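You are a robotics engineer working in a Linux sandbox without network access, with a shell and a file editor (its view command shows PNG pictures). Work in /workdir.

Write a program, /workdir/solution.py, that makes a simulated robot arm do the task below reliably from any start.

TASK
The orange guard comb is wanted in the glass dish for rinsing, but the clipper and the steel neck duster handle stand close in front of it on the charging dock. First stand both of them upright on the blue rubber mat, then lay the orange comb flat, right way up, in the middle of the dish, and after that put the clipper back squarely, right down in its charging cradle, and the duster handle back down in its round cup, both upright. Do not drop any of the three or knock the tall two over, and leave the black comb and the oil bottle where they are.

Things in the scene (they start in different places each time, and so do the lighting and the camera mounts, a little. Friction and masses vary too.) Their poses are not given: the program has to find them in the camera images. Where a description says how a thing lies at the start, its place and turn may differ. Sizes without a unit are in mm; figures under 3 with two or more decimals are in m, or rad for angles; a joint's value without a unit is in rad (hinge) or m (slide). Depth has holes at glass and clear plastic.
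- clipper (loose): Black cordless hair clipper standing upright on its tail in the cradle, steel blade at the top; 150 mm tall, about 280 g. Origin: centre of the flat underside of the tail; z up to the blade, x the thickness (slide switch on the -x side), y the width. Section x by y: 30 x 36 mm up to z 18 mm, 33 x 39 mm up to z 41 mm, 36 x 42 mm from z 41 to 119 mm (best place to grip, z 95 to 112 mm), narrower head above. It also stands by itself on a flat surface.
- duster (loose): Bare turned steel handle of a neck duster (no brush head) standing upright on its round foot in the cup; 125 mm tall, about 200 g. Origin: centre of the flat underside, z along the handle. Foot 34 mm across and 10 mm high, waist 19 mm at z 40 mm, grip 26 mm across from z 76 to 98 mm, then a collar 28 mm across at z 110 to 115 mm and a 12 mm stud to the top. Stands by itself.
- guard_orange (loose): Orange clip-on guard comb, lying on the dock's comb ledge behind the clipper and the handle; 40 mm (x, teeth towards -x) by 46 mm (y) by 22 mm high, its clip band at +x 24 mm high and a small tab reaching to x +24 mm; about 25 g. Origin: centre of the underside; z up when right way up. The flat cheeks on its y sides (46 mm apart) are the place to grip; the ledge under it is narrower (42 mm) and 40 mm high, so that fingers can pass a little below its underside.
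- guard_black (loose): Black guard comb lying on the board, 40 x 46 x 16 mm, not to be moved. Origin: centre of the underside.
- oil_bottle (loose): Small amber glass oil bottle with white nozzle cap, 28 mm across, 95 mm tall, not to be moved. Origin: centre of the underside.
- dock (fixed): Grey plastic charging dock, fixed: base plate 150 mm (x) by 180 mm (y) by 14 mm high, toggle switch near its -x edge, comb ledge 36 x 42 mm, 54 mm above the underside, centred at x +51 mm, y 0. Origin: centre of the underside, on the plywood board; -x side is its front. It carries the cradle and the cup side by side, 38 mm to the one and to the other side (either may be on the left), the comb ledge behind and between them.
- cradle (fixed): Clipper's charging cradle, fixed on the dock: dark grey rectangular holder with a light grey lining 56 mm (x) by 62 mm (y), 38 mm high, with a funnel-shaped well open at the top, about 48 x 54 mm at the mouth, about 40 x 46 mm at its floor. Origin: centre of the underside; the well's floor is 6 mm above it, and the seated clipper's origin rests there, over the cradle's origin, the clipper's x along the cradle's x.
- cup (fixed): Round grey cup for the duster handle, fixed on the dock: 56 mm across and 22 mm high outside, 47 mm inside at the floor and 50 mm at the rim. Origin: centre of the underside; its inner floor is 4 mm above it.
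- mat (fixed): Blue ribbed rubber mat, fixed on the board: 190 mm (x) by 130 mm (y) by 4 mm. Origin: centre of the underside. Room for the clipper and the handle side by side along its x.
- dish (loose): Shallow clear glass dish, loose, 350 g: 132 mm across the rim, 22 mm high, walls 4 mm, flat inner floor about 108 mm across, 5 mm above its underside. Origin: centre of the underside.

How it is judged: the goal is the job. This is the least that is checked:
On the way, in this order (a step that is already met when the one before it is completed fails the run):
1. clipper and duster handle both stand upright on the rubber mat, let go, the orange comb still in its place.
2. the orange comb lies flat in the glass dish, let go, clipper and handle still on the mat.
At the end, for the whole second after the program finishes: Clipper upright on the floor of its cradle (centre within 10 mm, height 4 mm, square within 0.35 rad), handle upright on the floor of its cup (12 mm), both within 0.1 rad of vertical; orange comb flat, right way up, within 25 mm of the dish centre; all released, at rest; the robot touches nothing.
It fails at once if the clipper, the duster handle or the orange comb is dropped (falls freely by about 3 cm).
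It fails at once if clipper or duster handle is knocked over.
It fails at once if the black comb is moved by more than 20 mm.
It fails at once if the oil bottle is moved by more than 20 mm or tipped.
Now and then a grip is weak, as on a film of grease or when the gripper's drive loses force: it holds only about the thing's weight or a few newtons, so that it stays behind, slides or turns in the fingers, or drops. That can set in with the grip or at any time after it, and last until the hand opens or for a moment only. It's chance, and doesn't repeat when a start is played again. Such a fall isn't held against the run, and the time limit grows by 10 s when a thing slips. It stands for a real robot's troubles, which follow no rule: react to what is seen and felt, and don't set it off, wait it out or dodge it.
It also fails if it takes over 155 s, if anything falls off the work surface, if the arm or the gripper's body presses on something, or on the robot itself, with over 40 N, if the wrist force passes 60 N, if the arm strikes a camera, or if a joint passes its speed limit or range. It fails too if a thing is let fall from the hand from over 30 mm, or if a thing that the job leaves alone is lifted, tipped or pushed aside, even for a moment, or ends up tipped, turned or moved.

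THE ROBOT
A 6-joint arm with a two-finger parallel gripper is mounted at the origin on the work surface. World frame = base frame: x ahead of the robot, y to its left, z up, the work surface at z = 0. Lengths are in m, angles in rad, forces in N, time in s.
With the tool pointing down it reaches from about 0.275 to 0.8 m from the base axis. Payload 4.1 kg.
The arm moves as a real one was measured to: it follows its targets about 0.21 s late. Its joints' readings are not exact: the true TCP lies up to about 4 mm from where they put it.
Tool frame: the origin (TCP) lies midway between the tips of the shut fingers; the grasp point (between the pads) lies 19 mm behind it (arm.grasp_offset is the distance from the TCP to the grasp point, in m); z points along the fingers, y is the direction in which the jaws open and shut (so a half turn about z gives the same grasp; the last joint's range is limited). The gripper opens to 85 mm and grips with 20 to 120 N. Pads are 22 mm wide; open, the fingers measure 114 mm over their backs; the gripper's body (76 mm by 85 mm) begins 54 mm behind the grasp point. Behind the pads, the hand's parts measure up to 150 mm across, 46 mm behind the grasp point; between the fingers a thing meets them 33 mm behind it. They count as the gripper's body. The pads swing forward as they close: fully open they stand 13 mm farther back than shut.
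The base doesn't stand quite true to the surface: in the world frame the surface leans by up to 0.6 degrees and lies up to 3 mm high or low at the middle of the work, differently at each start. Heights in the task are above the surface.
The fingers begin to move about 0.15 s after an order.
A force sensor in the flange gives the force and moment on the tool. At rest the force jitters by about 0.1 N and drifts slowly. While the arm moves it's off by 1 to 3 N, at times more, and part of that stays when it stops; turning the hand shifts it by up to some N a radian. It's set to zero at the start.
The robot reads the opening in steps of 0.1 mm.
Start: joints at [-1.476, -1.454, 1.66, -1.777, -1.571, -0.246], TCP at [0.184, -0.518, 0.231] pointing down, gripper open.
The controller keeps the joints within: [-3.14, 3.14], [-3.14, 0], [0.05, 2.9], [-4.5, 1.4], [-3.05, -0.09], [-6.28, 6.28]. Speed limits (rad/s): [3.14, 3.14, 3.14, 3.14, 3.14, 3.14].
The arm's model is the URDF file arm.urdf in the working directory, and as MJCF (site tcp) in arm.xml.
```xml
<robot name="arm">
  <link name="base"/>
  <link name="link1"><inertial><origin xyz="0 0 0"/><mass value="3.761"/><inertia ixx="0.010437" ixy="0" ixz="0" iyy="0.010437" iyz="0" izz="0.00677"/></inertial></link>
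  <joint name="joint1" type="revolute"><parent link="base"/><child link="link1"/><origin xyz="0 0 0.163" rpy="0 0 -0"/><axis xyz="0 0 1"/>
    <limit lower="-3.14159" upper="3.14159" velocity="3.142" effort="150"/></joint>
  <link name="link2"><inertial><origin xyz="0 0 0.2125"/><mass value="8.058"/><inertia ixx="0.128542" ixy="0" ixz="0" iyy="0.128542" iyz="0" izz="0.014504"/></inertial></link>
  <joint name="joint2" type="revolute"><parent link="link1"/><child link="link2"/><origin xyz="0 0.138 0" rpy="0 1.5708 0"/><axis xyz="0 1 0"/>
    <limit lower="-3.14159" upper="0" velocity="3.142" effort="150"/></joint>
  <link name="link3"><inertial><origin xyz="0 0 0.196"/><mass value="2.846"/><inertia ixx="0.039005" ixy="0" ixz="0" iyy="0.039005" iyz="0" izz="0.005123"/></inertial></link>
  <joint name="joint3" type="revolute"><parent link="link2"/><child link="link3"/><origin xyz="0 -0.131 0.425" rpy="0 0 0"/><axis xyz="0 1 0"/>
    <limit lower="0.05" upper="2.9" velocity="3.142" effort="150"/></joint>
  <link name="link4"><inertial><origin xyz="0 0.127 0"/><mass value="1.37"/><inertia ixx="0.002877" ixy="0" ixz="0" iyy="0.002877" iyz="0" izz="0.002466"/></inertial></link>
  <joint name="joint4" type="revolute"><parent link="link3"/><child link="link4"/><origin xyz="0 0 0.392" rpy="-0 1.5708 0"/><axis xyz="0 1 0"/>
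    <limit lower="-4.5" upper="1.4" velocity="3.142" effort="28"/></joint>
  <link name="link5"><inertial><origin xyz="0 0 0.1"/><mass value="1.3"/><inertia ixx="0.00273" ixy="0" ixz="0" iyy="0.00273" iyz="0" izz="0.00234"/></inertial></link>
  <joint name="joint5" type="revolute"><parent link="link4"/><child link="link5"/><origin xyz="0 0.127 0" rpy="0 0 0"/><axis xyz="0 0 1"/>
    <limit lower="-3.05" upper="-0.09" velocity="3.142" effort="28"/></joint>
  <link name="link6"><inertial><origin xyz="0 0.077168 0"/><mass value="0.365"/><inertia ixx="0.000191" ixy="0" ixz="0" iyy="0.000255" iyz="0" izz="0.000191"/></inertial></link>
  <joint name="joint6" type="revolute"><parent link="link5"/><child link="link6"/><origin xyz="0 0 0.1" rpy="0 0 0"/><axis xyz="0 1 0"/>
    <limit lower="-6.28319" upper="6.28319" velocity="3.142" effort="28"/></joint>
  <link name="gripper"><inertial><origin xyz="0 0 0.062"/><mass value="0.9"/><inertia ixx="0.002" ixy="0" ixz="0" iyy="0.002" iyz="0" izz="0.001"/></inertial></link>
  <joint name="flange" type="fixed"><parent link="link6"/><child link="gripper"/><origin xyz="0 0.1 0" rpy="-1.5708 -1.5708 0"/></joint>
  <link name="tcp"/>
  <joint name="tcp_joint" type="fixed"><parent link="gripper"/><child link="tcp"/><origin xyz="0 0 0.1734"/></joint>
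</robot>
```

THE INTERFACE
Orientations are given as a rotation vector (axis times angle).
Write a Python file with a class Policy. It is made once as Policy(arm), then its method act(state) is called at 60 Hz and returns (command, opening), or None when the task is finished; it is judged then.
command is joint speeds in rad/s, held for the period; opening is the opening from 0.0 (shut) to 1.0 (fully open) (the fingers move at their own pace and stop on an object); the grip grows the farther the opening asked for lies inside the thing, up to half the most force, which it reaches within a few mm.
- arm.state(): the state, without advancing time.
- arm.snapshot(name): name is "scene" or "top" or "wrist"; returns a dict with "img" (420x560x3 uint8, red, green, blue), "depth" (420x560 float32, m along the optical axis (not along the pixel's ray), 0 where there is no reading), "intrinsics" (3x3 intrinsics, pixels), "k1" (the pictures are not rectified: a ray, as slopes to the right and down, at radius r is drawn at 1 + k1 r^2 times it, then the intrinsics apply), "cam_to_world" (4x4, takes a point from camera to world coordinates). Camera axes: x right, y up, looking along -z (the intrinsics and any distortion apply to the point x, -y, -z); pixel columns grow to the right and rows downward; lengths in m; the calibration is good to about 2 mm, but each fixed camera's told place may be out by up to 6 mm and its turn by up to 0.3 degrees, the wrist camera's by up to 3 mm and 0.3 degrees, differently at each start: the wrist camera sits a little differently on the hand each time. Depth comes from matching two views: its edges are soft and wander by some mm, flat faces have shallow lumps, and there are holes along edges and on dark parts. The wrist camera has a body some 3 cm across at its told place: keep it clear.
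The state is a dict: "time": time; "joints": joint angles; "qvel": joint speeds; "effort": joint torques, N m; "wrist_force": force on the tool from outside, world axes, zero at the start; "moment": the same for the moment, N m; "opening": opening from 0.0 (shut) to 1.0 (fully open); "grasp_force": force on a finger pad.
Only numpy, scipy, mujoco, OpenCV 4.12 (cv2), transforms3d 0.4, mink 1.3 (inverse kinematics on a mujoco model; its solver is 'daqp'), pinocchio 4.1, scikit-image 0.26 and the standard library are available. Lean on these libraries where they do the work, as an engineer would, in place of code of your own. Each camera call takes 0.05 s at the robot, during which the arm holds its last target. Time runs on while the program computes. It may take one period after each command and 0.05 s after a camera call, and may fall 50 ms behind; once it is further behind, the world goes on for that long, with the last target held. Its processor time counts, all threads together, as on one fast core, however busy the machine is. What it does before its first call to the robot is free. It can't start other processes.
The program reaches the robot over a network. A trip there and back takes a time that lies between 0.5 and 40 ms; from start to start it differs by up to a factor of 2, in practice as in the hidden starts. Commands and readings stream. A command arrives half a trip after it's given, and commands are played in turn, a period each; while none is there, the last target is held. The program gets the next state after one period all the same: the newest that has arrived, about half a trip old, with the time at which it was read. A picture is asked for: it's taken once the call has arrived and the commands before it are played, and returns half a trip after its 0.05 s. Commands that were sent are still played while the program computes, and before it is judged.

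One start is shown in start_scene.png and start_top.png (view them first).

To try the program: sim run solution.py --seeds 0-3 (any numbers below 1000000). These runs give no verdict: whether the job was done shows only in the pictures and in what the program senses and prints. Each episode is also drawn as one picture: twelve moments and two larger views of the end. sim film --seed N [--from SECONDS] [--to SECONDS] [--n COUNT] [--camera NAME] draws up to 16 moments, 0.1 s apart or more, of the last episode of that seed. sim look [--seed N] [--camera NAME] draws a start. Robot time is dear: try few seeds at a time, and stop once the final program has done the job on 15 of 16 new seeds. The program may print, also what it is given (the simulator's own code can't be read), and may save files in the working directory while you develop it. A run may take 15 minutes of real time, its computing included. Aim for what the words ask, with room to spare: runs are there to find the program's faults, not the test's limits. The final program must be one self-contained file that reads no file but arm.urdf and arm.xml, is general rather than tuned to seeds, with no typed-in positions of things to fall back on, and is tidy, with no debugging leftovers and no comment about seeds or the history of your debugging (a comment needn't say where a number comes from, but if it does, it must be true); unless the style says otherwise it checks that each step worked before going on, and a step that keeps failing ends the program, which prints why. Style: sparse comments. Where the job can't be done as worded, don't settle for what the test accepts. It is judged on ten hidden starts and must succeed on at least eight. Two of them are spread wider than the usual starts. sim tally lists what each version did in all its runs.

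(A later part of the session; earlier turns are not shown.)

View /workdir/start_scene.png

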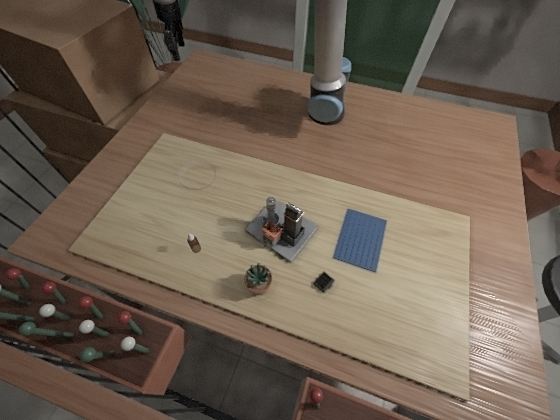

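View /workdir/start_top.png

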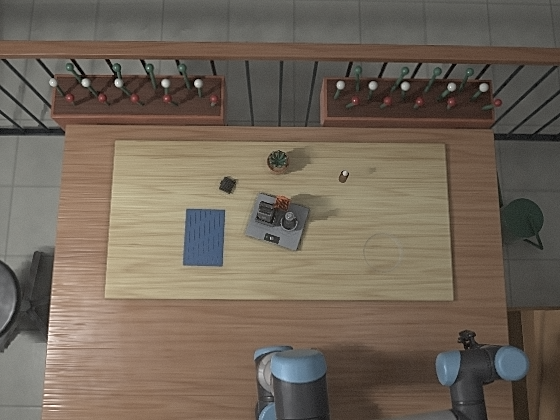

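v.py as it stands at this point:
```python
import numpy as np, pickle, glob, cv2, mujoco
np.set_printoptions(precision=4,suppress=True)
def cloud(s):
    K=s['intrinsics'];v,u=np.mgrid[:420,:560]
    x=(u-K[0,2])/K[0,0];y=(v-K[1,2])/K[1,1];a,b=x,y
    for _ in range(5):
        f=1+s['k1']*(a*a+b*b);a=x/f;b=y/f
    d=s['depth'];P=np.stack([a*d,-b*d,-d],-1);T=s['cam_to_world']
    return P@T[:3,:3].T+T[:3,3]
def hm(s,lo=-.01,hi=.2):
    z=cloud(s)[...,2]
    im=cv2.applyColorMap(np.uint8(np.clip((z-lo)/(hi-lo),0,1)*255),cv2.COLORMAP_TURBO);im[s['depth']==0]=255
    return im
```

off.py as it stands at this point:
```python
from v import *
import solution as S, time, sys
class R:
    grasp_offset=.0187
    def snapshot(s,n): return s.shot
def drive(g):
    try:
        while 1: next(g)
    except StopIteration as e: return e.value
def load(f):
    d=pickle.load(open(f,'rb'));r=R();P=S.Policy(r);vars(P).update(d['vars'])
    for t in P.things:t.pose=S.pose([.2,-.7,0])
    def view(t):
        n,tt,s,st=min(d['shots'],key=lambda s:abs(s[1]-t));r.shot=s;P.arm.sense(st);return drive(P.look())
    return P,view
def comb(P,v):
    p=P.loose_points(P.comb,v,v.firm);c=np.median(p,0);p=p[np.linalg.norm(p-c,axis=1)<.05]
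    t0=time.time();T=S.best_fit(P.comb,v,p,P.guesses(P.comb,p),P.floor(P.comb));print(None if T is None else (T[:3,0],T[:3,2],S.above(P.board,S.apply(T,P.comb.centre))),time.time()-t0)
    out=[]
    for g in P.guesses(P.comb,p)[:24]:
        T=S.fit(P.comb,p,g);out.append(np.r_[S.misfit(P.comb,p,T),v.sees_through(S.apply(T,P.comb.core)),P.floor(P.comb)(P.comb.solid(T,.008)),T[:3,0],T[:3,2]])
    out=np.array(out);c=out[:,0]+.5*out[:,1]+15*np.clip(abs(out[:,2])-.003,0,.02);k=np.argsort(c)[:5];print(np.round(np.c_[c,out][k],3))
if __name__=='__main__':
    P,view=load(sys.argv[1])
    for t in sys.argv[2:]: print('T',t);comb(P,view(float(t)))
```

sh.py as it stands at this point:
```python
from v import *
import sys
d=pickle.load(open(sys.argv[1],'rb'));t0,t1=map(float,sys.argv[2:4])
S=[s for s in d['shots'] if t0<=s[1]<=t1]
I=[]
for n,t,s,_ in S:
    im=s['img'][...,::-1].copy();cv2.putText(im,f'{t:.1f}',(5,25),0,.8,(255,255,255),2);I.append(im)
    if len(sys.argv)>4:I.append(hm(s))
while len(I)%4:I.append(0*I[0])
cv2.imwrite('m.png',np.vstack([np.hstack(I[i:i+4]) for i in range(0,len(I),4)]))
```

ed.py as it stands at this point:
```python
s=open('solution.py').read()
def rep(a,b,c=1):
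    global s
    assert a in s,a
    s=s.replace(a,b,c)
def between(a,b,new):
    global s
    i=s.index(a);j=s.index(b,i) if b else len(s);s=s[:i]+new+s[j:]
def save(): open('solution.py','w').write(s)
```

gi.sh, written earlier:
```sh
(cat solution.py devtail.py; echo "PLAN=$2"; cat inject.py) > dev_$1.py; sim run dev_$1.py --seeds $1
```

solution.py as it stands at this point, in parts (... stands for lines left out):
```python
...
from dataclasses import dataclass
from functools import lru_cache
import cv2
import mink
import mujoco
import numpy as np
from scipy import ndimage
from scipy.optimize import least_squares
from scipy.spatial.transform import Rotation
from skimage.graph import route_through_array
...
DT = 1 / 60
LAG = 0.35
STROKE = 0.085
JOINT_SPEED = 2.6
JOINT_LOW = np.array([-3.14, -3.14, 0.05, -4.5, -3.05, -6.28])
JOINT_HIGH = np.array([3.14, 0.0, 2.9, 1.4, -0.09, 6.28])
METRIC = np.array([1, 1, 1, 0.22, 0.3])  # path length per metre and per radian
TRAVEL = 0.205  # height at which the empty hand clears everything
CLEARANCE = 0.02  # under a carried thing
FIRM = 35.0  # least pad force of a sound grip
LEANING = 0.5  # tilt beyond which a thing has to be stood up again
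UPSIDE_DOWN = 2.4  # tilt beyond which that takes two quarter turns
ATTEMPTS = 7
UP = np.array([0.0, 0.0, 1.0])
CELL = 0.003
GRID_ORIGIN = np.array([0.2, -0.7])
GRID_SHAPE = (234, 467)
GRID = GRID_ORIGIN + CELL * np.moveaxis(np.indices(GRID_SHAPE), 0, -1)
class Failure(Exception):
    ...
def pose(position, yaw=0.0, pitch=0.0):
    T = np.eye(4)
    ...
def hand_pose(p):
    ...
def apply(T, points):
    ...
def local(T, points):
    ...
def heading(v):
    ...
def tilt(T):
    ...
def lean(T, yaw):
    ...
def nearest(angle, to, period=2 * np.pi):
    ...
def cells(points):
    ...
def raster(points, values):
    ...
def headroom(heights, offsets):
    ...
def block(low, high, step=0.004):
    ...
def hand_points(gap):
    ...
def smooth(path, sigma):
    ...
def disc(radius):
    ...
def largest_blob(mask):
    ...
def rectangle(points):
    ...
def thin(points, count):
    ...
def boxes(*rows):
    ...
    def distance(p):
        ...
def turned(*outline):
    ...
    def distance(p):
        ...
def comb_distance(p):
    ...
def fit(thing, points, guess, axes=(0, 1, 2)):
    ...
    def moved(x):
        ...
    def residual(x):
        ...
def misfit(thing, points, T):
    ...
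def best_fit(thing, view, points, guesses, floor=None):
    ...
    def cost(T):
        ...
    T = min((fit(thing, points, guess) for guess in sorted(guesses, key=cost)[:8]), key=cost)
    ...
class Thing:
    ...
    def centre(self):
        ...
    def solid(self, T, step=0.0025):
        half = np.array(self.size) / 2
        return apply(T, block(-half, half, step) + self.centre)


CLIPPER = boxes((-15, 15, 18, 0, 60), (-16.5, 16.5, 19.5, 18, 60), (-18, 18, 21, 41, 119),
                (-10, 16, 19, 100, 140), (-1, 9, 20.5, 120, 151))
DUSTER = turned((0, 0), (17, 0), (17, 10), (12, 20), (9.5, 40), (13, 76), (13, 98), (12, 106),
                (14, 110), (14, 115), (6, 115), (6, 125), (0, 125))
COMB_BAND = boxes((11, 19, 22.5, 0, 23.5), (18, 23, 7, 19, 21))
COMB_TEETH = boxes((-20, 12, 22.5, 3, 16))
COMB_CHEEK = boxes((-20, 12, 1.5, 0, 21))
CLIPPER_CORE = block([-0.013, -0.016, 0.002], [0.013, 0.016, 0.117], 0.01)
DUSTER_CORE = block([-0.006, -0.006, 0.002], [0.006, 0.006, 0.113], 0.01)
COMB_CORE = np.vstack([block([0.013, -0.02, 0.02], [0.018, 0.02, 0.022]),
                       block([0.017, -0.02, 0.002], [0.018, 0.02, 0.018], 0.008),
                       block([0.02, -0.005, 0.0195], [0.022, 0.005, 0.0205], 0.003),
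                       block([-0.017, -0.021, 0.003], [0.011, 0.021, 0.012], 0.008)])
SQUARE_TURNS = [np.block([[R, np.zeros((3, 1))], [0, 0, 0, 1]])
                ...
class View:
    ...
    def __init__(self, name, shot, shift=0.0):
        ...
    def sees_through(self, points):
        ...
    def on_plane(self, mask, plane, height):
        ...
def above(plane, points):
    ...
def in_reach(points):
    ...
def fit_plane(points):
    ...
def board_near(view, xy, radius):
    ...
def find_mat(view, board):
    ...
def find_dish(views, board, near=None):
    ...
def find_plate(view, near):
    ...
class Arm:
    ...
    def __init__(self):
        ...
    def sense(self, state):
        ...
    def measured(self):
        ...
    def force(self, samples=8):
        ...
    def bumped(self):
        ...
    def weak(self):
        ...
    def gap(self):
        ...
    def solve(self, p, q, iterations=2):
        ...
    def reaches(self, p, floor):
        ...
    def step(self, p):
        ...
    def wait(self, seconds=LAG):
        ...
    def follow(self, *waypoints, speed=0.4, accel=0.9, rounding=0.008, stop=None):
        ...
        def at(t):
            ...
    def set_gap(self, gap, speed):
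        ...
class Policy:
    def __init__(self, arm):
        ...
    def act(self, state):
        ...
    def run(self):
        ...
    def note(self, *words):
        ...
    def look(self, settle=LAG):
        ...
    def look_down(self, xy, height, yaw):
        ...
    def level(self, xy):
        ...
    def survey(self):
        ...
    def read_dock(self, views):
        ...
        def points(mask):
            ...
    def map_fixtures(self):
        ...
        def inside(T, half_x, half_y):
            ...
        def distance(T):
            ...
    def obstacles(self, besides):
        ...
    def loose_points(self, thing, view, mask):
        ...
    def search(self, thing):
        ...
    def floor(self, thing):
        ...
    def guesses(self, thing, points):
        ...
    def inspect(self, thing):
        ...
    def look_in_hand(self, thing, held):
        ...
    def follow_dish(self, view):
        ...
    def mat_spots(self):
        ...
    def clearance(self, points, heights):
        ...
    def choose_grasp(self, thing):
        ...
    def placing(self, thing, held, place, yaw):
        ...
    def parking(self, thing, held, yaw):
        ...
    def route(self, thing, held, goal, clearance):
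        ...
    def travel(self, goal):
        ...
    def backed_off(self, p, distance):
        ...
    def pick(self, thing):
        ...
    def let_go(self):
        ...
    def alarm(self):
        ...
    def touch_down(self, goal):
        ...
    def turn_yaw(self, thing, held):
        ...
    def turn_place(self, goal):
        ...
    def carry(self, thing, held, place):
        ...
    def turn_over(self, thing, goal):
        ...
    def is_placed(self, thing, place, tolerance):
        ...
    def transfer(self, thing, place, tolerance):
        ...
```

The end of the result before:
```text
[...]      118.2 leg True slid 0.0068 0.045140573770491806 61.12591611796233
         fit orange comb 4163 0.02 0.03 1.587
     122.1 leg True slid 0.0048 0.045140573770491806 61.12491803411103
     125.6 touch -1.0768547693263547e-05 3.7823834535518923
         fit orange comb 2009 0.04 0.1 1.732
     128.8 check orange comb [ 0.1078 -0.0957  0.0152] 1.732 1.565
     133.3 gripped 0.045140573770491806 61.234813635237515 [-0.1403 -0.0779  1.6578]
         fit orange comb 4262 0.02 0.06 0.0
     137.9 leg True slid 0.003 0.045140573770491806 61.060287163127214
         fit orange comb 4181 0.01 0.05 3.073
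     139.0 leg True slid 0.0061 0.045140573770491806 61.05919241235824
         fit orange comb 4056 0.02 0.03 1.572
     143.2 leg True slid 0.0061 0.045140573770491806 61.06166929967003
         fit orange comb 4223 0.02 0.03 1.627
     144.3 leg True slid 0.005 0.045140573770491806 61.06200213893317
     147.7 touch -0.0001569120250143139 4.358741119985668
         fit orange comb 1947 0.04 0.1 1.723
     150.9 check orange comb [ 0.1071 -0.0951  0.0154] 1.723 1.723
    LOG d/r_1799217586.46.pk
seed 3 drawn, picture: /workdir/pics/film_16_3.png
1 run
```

```bash
cd /workdir; cat > crop.py <<'E'
from v import *
import solution as S,sys
d=pickle.load(open(sys.argv[1],'rb'))
A=[]
for t in map(float,sys.argv[2:]):
    n,tt,s,st=min(d['shots'],key=lambda s:abs(s[1]-t))
    v=S.View(n,s);m=S.largest_blob(v.orange);r,c=[int(x.mean()) for x in np.nonzero(m)]
    h=int(.04*443/np.median(s['depth'][m]));r=min(max(r,h),420-h)
    sl=np.s_[r-h:r+h,c-h:c+h];z=np.median(v.points[m][...,2])
    A.append(np.vstack([cv2.resize(s['img'][sl][...,::-1],(280,280),interpolation=2),cv2.resize(hm(s,z-.025,z+.02)[sl],(280,280),interpolation=0)]))
cv2.imwrite('m.png',np.hstack(A))
E
python crop.py d/r_1799217586.46.pk 52.4 61 62.7 68.7 77.9 81.9 89.1 137.9; python off.py d/r_1799217586.46.pk 52.4 68.7
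```

View /workdir/m.png

```text
T 52.4
     fit orange comb 2984 0.06 0.13 3.072
(array([-0.0349, -0.9973, -0.0645]), array([ 0.0296,  0.0635, -0.9975]), np.float64(0.02789498759455171)) 1.1643211841583252
[[ 0.104  0.063  0.081  0.    -0.035 -0.997 -0.065  0.03   0.064 -0.998]
 [ 0.144  0.073  0.141  0.     0.959 -0.073 -0.274 -0.283 -0.153 -0.947]
 [ 0.145  0.03   0.231  0.     0.076  0.875 -0.478  0.008 -0.48  -0.877]
 [ 0.145  0.03   0.231  0.     0.076  0.874 -0.48   0.008 -0.482 -0.876]
 [ 0.148  0.066  0.166  0.    -0.92  -0.036 -0.39   0.391 -0.151 -0.908]]
T 68.7
     fit orange comb 2019 0.04 0.11 1.743
(array([ 0.0193,  0.1711, -0.9851]), array([-0.013 , -0.9851, -0.1714]), np.float64(0.018544094290618606)) 0.9105544090270996
[[ 0.102  0.039  0.057 -0.005 -0.025  0.188 -0.982  0.004 -0.982 -0.188]
 [ 0.134  0.036  0.131 -0.005 -0.031  0.252 -0.967  0.007  0.968  0.252]
 [ 0.233  0.077  0.275 -0.004  0.198  0.653 -0.731 -0.112 -0.726 -0.679]
 [ 0.279  0.105  0.321 -0.004 -0.991 -0.103 -0.089  0.124 -0.95  -0.286]
 [ 0.285  0.181  0.208 -0.003 -0.031 -0.87   0.492  0.062  0.49   0.87 ]]
```

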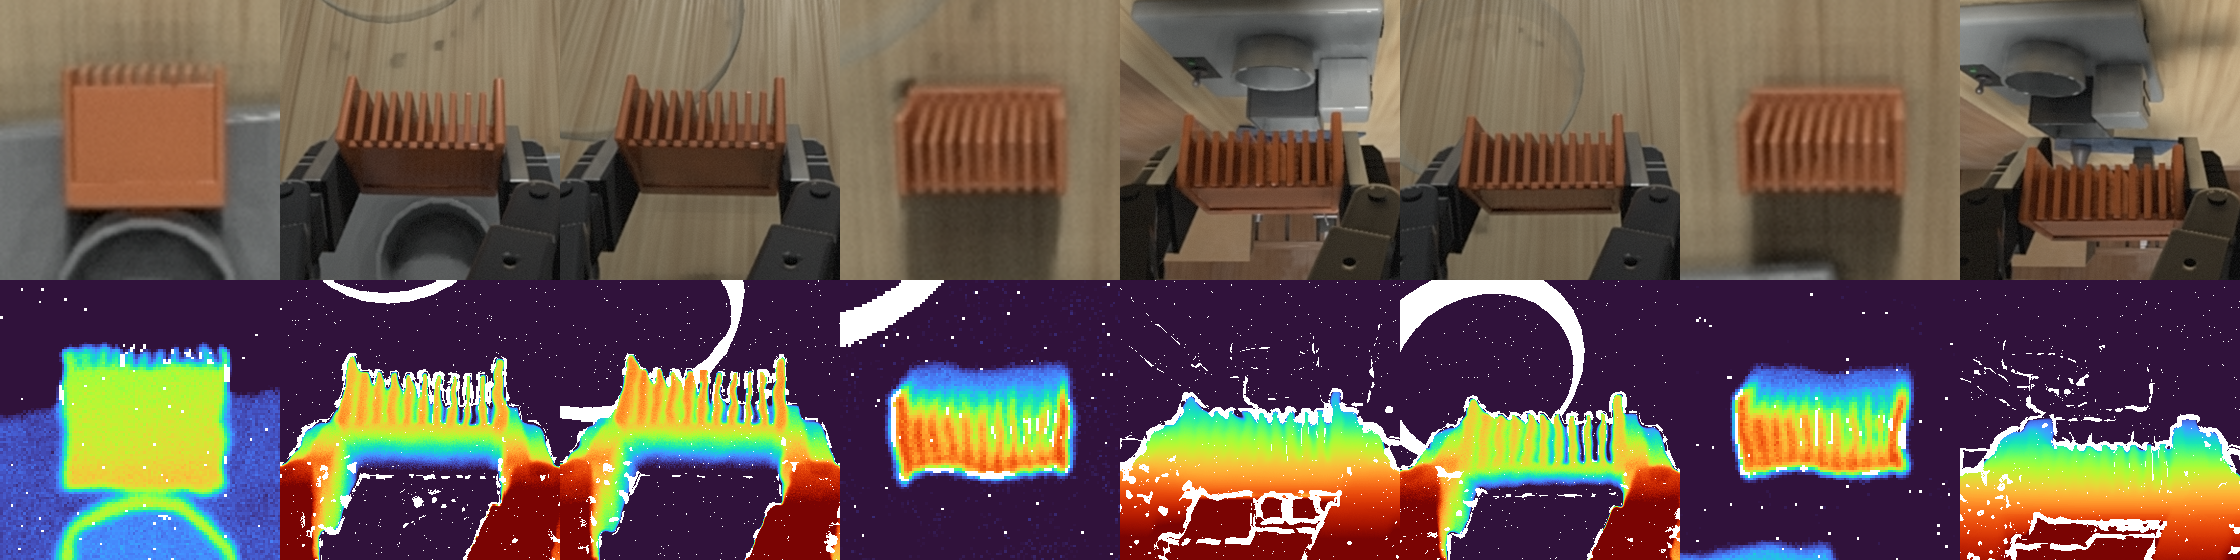

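```bash
cd /workdir; python - <<'E'
from off import *
d=pickle.load(open('d/r_1799217586.46.pk','rb'));L=d['L']
for t in (52.4,56.9,61,62.7,65.3,68.7,73.2,77.9,81.9,85.9,89.1):
    print(t,L[np.argmin(abs(L[:,0]-t)),1:6])
E
python sh.py d/r_1799217586.46.pk 50 90
```

View /workdir/m.png

```text
52.4 [0.4845 0.1524 0.2124 1.5605 0.    ]
56.9 [0.4856 0.1367 0.0308 1.5908 0.7854]
61 [ 0.4856  0.1367  0.1093  1.5908 -0.7186]
62.7 [ 0.5008  0.2185  0.0528  1.5908 -0.9163]
65.3 [ 0.5003  0.2183  0.0158  1.5908 -0.9132]
68.7 [ 0.5     0.212   0.2126  1.5526 -0.001 ]
73.2 [ 0.5003  0.2236  0.015   1.5576 -0.7854]
77.9 [0.5003 0.2236 0.1097 1.5576 0.9568]
81.9 [ 0.5005  0.2235  0.1095  1.5576 -0.7817]
85.9 [ 0.551   0.2084  0.0158  1.5576 -0.7844]
89.1 [0.554  0.197  0.213  1.5642 0.    ]
```

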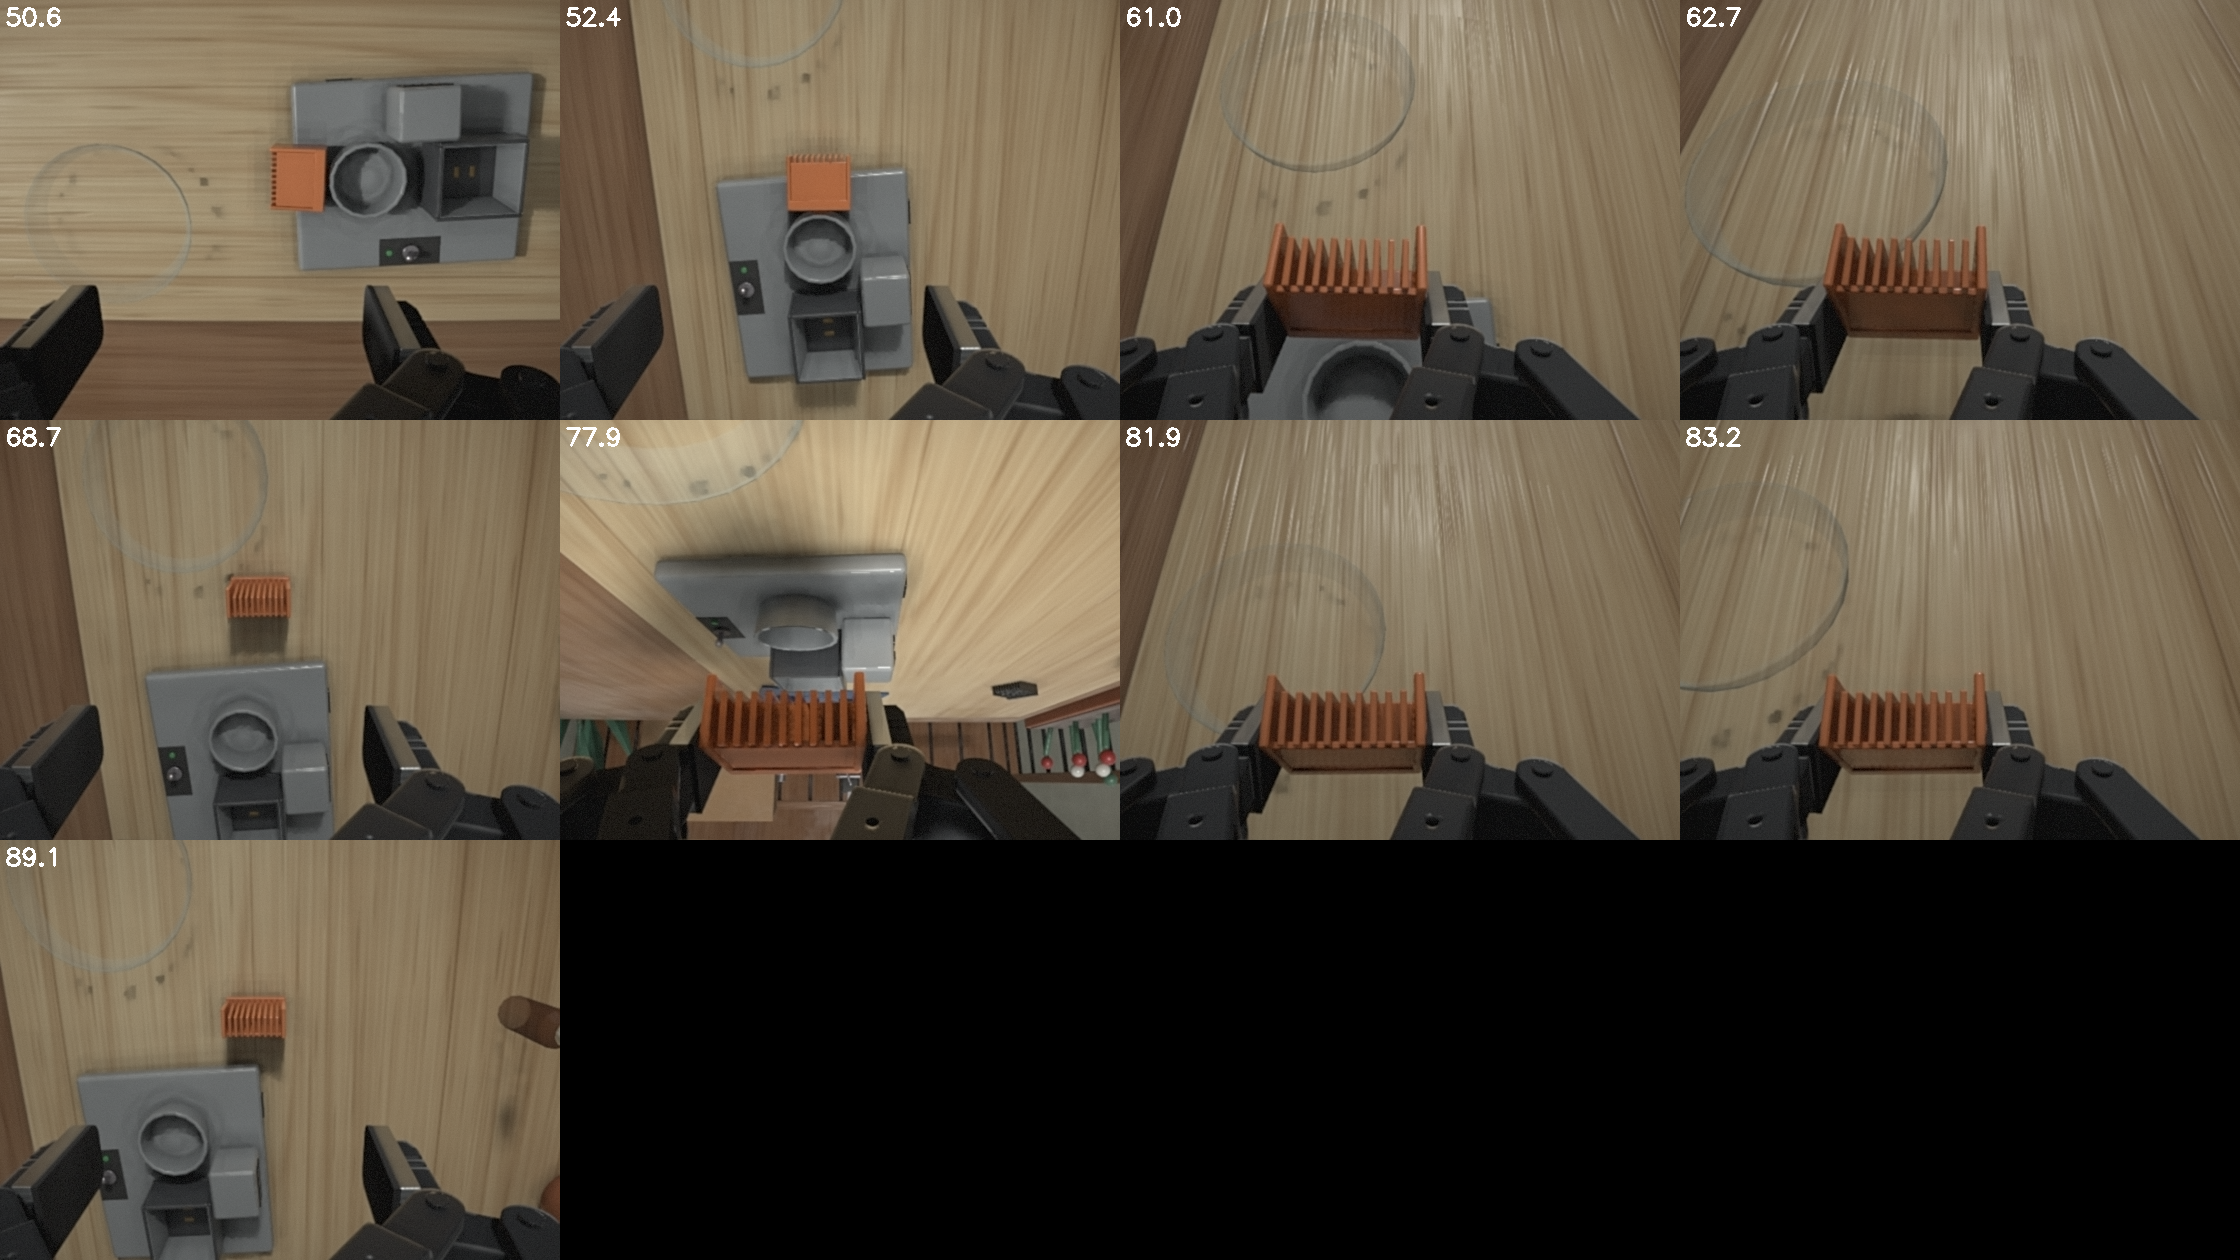

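```bash
cd /workdir; python - <<'E'
import ed
from ed import rep,between,save
rep('''                       block([-0.017, -0.021, 0.003], [0.011, 0.021, 0.012], 0.008)])''','''                       block([-0.013, -0.02, 0.001], [0.017, 0.02, 0.002], 0.005)])''')
rep('COMB_TEETH = boxes((-20, 12, 22.5, 3, 16))','COMB_TEETH = boxes((-20, 12, 22.5, 1, 16))')
save()
E
sed -i 's/\[:5\]/[:4]/' off.py
python off.py d/r_1799216948.01.pk 44 52.6 54 69 80.8;python off.py d/r_1799217586.46.pk 50.6 52.4 68.7 89.1; python off.py d/r_1799217039.39.pk 68.5 80
```

```text
T 44
     fit orange comb 2910 0.07 0.07 0.0
(array([ 0.9946, -0.1035,  0.    ]), array([0., 0., 1.]), np.float64(0.0661849231868943)) 0.8469035625457764
[[ 0.074  0.066  0.014  0.     0.995 -0.097  0.006 -0.008 -0.019  1.   ]
 [ 0.152  0.048  0.209  0.    -0.792  0.082 -0.606 -0.609 -0.02   0.793]
 [ 0.157  0.049  0.216  0.    -0.781  0.094 -0.618 -0.619  0.013  0.785]
 [ 0.207  0.106  0.202  0.    -0.004 -0.928 -0.371 -0.247 -0.359  0.9  ]]
T 52.6
     fit orange comb 1032 0.06 0.1 1.593
(array([ 0.7717, -0.63  , -0.0872]), array([ 0.6308,  0.7757, -0.0222]), np.float64(0.02532911572175569)) 1.0074152946472168
[[ 0.065  0.064  0.002  0.001  0.772 -0.633 -0.062  0.633  0.774 -0.014]
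 [ 0.114  0.058  0.112 -0.    -0.912  0.407 -0.057 -0.397 -0.908 -0.132]
 [ 0.115  0.058  0.113 -0.001 -0.911  0.407 -0.06  -0.397 -0.908 -0.134]
 [ 0.123  0.075  0.096  0.001 -0.956  0.293 -0.025  0.293  0.955 -0.034]]
T 54
     fit orange comb 1722 0.08 0.12 1.493
(array([ 0.7399, -0.6658, -0.0961]), array([0.6724, 0.7361, 0.0776]), np.float64(0.025674593208952837)) 0.7145850658416748
[[ 0.097  0.083  0.027  0.     0.74  -0.666 -0.096  0.672  0.736  0.078]
 [ 0.146  0.064  0.165  0.001  0.881 -0.472 -0.027 -0.472 -0.882 -0.01 ]
 [ 0.154  0.064  0.179  0.001  0.874 -0.485 -0.026 -0.485 -0.874 -0.011]
 [ 0.189  0.081  0.216  0.    -0.945  0.319 -0.07   0.315  0.947  0.065]]
T 69
     fit orange comb 3032 0.08 0.09 0.0
(array([ 0.8448, -0.5351,  0.    ]), array([0., 0., 1.]), np.float64(0.013507835374717591)) 0.8331239223480225
[[ 0.059  0.054  0.01  -0.     0.847 -0.498 -0.186  0.169 -0.08   0.982]
 [ 0.143  0.108  0.01  -0.005 -0.66   0.277 -0.699 -0.639  0.282  0.715]
 [ 0.163  0.045  0.236 -0.     0.865 -0.502 -0.015 -0.015  0.003 -1.   ]
 [ 0.182  0.11   0.097 -0.005  0.606  0.671 -0.427  0.117  0.456  0.882]]
T 80.8
     fit orange comb 2454 0.06 0.07 0.0
(array([ 0.8668, -0.4986,  0.    ]), array([0., 0., 1.]), np.float64(0.01721809888485048)) 0.9452981948852539
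[[ 0.064  0.057  0.013  0.     0.868 -0.489 -0.084  0.066 -0.056  0.996]
 [ 0.181  0.074  0.215 -0.002 -0.692  0.425 -0.583 -0.496  0.308  0.812]
 [ 0.181  0.074  0.216 -0.002 -0.69   0.425 -0.585 -0.497  0.309  0.811]
 [ 0.226  0.06   0.331  0.     0.869 -0.492  0.058  0.067  0.001 -0.998]]
T 50.6
     fit orange comb 3087 0.03 0.06 3.098
(array([-0.0289, -0.9987,  0.0424]), array([ 0.008 , -0.0427, -0.9991]), np.float64(0.025739701282073816)) 0.8712899684906006
[[ 0.055  0.032  0.047  0.     0.003 -1.     0.015 -0.005 -0.015 -1.   ]
 [ 0.094  0.035  0.118  0.    -0.016  0.902 -0.431  0.008 -0.431 -0.902]
 [ 0.125  0.097  0.057  0.    -0.003 -0.889 -0.459 -0.013 -0.458  0.889]
 [ 0.164  0.111  0.106  0.     0.906 -0.245 -0.345  0.357  0.007  0.934]]
T 52.4
     fit orange comb 2984 0.04 0.06 3.08
(array([-0.0456, -0.9971,  0.0607]), array([ 0.0076, -0.0611, -0.9981]), np.float64(0.025684586512384453)) 0.6683721542358398
[[ 0.038  0.036  0.005  0.    -0.061 -0.996  0.059  0.009 -0.06  -0.998]
 [ 0.112  0.045  0.134  0.    -0.062  0.904 -0.423  0.016 -0.423 -0.906]
 [ 0.141  0.058  0.166  0.     0.974 -0.108 -0.198 -0.212 -0.144 -0.967]
 [ 0.144  0.058  0.172  0.     0.975 -0.089 -0.205 -0.216 -0.146 -0.965]]
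T 68.7
     fit orange comb 2019 0.03 0.13 1.366
(array([-0.0435,  0.2026, -0.9783]), array([-0.015 ,  0.979 ,  0.2034]), np.float64(0.018247503388165127)) 1.0280239582061768
[[ 0.106  0.028  0.1   -0.005 -0.044  0.203 -0.978 -0.015  0.979  0.203]
 [ 0.132  0.022  0.158 -0.005 -0.027  0.183 -0.983  0.002 -0.983 -0.183]
 [ 0.146  0.021  0.187 -0.005 -0.029  0.186 -0.982 -0.    -0.983 -0.186]
 [ 0.208  0.094  0.185  0.004  0.01   0.135 -0.991 -0.019  0.991  0.135]]
T 89.1
     fit orange comb 1999 0.02 0.12 1.372
(array([-0.0291,  0.1974, -0.9799]), array([0.0124, 0.9803, 0.1971]), np.float64(0.018402904371947165)) 0.7187857627868652
[[ 0.093  0.024  0.096 -0.004 -0.029  0.197 -0.98   0.012  0.98   0.197]
 [ 0.128  0.02   0.188 -0.004  0.026  0.153 -0.988 -0.012 -0.988 -0.153]
 [ 0.131  0.02   0.194 -0.004  0.025  0.153 -0.988 -0.013 -0.988 -0.153]
 [ 0.234  0.093  0.235 -0.005  0.371  0.123 -0.92   0.117  0.977  0.178]]
T 68.5
     fit orange comb 2318 0.08 0.08 0.0
(array([ 0.9864, -0.1643,  0.    ]), array([0., 0., 1.]), np.float64(0.02661341612337337)) 0.7796134948730469
[[ 0.077  0.072  0.009  0.     0.98  -0.153 -0.13   0.131 -0.003  0.991]
 [ 0.115  0.087  0.057  0.    -0.759  0.081 -0.646 -0.65  -0.042  0.759]
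 [ 0.12   0.086  0.068  0.    -0.761  0.07  -0.645 -0.648 -0.022  0.761]
 [ 0.155  0.102  0.107  0.    -0.113 -0.905 -0.41  -0.378 -0.342  0.86 ]]
T 80
     fit orange comb 2044 0.07 0.07 0.0
(array([ 0.9854, -0.1702,  0.    ]), array([0., 0., 1.]), np.float64(0.017115030481465707)) 0.6799807548522949
[[ 0.063  0.061  0.004  0.     0.977 -0.16  -0.142  0.142 -0.009  0.99 ]
 [ 0.158  0.058  0.201 -0.001 -0.774  0.116 -0.623 -0.616  0.091  0.782]
 [ 0.193  0.058  0.27  -0.002 -0.801  0.158 -0.577 -0.578  0.044  0.815]
 [ 0.195  0.098  0.185 -0.003 -0.19  -0.9   -0.392 -0.322 -0.319  0.891]]
```

```bash
cd /workdir; (cat solution.py devtail.py; echo "SIGN=1"; cat flip.py) > dev_f.py; sim run dev_f.py --seeds 8 > o8 & sh gi.sh 7 "{'clipper':.04}" > o7; wait; cat o7; tail -n +22 o8
```

```bash
cd /workdir; for s in $(seq 100 123); do sim look --seed $s --camera scene; done | awk '{print $2}' > looks; python - <<'E'
import cv2,numpy as np
I=[cv2.imread(f.strip())[100:380,50:510] for f in open('looks')]
O=[]
for im in I:
    h,s,v=cv2.split(cv2.cvtColor(im,cv2.COLOR_BGR2HSV));o=im.copy()
    o[s<55]=(0,255,0);o[(h>=3)&(h<=15)&(s>125)&(v>45)]=(0,0,255);o[(h>95)&(h<125)&(s>70)]=(255,0,0);o[v<.3*np.median(v)]=(255,0,255);O.append(o)
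cv2.imwrite('m.png',np.vstack([np.hstack(O[i:i+4]) for i in range(0,24,4)]))
E
```

View /workdir/m.png

```text
seed 7: ran (82.68 s, 1.08 s of it while the program computed)
  peaks (forces smoothed over 0.04 s; joint_speed as a share of its limit): {'wrist_N': 17.13, 'joint_speed': 0.7}
  printed:
       7.1 shift [0.0013 0.0002 0.    ] dock [ 0.5377 -0.0027  0.0099] 2.9489242005781655 mat [0.4902 0.3122] [0.4914 0.3128 0.0166] dish [ 0.4505 -0.2151  0.0131] [0.0006 0.0085 0.0097]
         fit clipper 3340 0.15 0.15 0.0
       8.6 check clipper [ 0.0668 -0.3564  0.0145] 0.0 -0.243
      11.4 gripped 0.03494754098360656 59.74795460700989 [0.0472 0.3335 3.3385]
         fit clipper 4554 0.12 0.12 0.0
      12.8 leg True slid 0.001 0.03494754098360656 59.85683977603912
    INJECT clipper 13.35
         fit clipper 3674 0.4 0.43 0.233
      14.0 the clipper slipped out
         fit clipper 4918 0.18 0.18 0.0
         fit clipper 3111 0.17 0.17 0.0
      16.5 check clipper [ 0.0175 -0.331   0.0084] 0.0 -0.328
      19.5 gripped 0.03574180327868853 9.136063009500504 [ 0.3816 -0.3606  1.0518]
      19.5 weak grip on the clipper, gripping again
      21.0 gripped 0.03494754098360656 59.701091051101685 [-0.4128 -0.0563  3.3925]
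         fit clipper 3439 0.12 0.12 0.0
      22.1 leg True slid 0.0011 0.03494754098360656 59.90687370300293
         fit clipper 6834 0.12 0.12 0.0
      25.4 leg True slid 0.0012 0.03494754098360656 59.91295337677002
      27.2 touch 0.0009327388522332725 6.78810812404295
         fit clipper 5628 0.17 0.17 0.0
      29.1 check clipper [-0.0005 -0.0002  0.0009] 0.0 -0.334
      29.1 the clipper is in place
         fit duster handle 2308 0.14 0.14 0.0
      30.9 check duster handle [-0.0167 -0.2828  0.0122] 0.0 -0.275
      33.8 gripped 0.024225000000000003 58.666914878835996 [-0.4197 -0.2904  2.8253]
         fit duster handle 4930 0.1 0.1 0.0
      35.2 leg True slid 0.0005 0.024225000000000003 58.869059785047284
         fit duster handle 9821 0.1 0.1 0.0
      37.9 leg True slid 0.0005 0.024225000000000003 58.87335239956883
      39.7 touch 0.0009179786253487032 5.417051866613589
         fit duster handle 2516 0.14 0.14 0.0
      41.6 check duster handle [-0.0002 -0.0002  0.0005] 0.0 -0.275
      41.6 the duster handle is in place
         fit orange comb 2404 0.07 0.07 0.0
      43.2 check orange comb [0.1371 0.2035 0.0518] 0.0 -0.226
      46.3 gripped 0.044611065573770495 61.35785222053528 [-0.1684 -0.3798  3.5   ]
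         fit orange comb 8393 0.13 0.14 0.0
      47.1 leg True slid 0.0031 0.044611065573770495 61.091355085372925
         fit orange comb 8833 0.12 0.15 0.0
      50.5 leg True slid 0.0031 0.044611065573770495 61.10013127326965
      52.6 touch 0.001645766387247477 4.966931120878325
         fit orange comb 2107 0.07 0.08 0.0
      54.7 dish moved [0.0015 0.0005]
      54.7 check orange comb [-0.0019 -0.0001  0.0003] 0.0 -0.212
      54.7 the orange comb is in place
         fit clipper 5557 0.16 0.16 0.0
      57.0 check clipper [-0.1633  0.3241 -0.0123] 0.0 -0.03
      60.0 gripped 0.035079918032786886 59.56508159637451 [-0.0564 -0.6636  3.5143]
         fit clipper 4574 0.12 0.12 0.0
      60.8 leg True slid 0.0015 0.03494754098360656 59.601600766181946
         fit clipper 6869 0.12 0.12 0.0
      64.3 leg True slid 0.0009 0.03494754098360656 59.60819184780121
      66.8 touch 0.0012720623555769472 6.883602522564548
         fit clipper 6675 0.16 0.16 0.0
      68.5 check clipper [-0.0019 -0.0006  0.0011] 0.0 0.014
      68.5 the clipper is in place
         fit duster handle 2453 0.14 0.14 0.0
      70.4 check duster handle [-0.0599  0.2764 -0.0108] 0.0 -0.0
      73.3 gripped 0.024225000000000003 58.72632133590618 [-0.7706 -0.0062  2.8725]
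         fit duster handle 10087 0.1 0.1 0.0
      74.1 leg True slid 0.0005 0.024225000000000003 58.854882075357295
         fit duster handle 9950 0.09 0.09 0.0
      77.0 leg True slid 0.0005 0.024225000000000003 58.86455249661765
      79.4 touch 0.0013230440000161214 6.641853140937701
         fit duster handle 2348 0.15 0.15 0.0
      81.2 check duster handle [-0.0004 -0.      0.0009] 0.0 -0.0
      81.2 the duster handle is in place
    Done.
    LOG d/r_1799217919.34.pk
seed 7 drawn, picture: /workdir/pics/film_18_7.png
1 run
      29.9 leg True slid 0.0014 0.024754508196721314 35.461244301404804
      32.0 touch -0.0018728803997835192 1.0145625724601326
         fit duster handle 2400 0.14 0.14 0.0
      34.0 check duster handle [-0.0009 -0.001  -0.0011] 0.0 0.13
      34.0 the duster handle is in place
         fit orange comb 2550 0.06 0.07 0.0
      40.1 gripped 0.045140573770491806 59.609388084645616 [11.9392 -6.429   3.6962]
         fit orange comb 1281 0.02 0.12 3.02
         fit orange comb 2866 0.03 0.05 3.104
      50.8 check orange comb [0.0379 0.113  0.019 ] 3.104 -1.627
      55.3 gripped 0.044875819672131154 60.07242235446654 [-0.1243  0.4768  2.5688]
         fit orange comb 7306 0.01 0.01 1.626
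      59.4 leg True slid 0.0019 0.044875819672131154 60.2826844118637
         fit orange comb 7538 0.01 0.01 1.559
      60.4 leg True slid 0.002 0.044875819672131154 60.28332572686395
      63.2 touch 3.797260322454393e-05 5.713293562988931
         fit orange comb 1836 0.03 0.09 1.397
      66.5 check orange comb [0.0367 0.1068 0.0097] 1.397 1.38
      70.8 gripped 0.044611065573770495 60.828614514903165 [-0.2986  0.504   2.6066]
         fit orange comb 7873 0.03 0.11 3.124
      74.7 leg True slid 0.0078 0.044611065573770495 61.033313741208985
         fit orange comb 9241 0.07 0.1 1.907
      78.4 leg True slid 0.0046 0.044611065573770495 61.066617323085666
         fit orange comb 7520 0.07 0.08 0.0
      82.8 leg True slid 0.0046 0.044611065573770495 61.09496131539345
         fit orange comb 7685 0.07 0.08 0.0
      83.9 leg True slid 0.0045 0.044611065573770495 61.09352813917212
      86.3 touch 0.004652496270211574 5.354329845075176
         fit orange comb 2423 0.07 0.07 0.0
      89.8 check orange comb [ 0.0423  0.1183 -0.0053] 0.0 1.536
      93.2 gripped 0.04447868852459017 61.383912563323975 [-0.3183  0.2283  4.2524]
         fit orange comb 8204 0.13 0.15 0.0
      94.1 leg True slid 0.003 0.04447868852459017 61.081098318099976
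         fit orange comb 8270 0.13 0.15 0.0
      95.8 leg True slid 0.0029 0.04447868852459017 61.08483910560608
      98.1 touch -0.0004959984488549542 3.4467814132801604
         fit orange comb 2284 0.06 0.07 0.0
     100.3 dish moved [-0.     -0.0002]
     100.3 check orange comb [-0.0041 -0.0002 -0.    ] 0.0 1.535
     100.3 the orange comb is in place
    Done.
    LOG d/r_1799217961.09.pk
seed 8 drawn, picture: /workdir/pics/film_17_8.png
1 run
```

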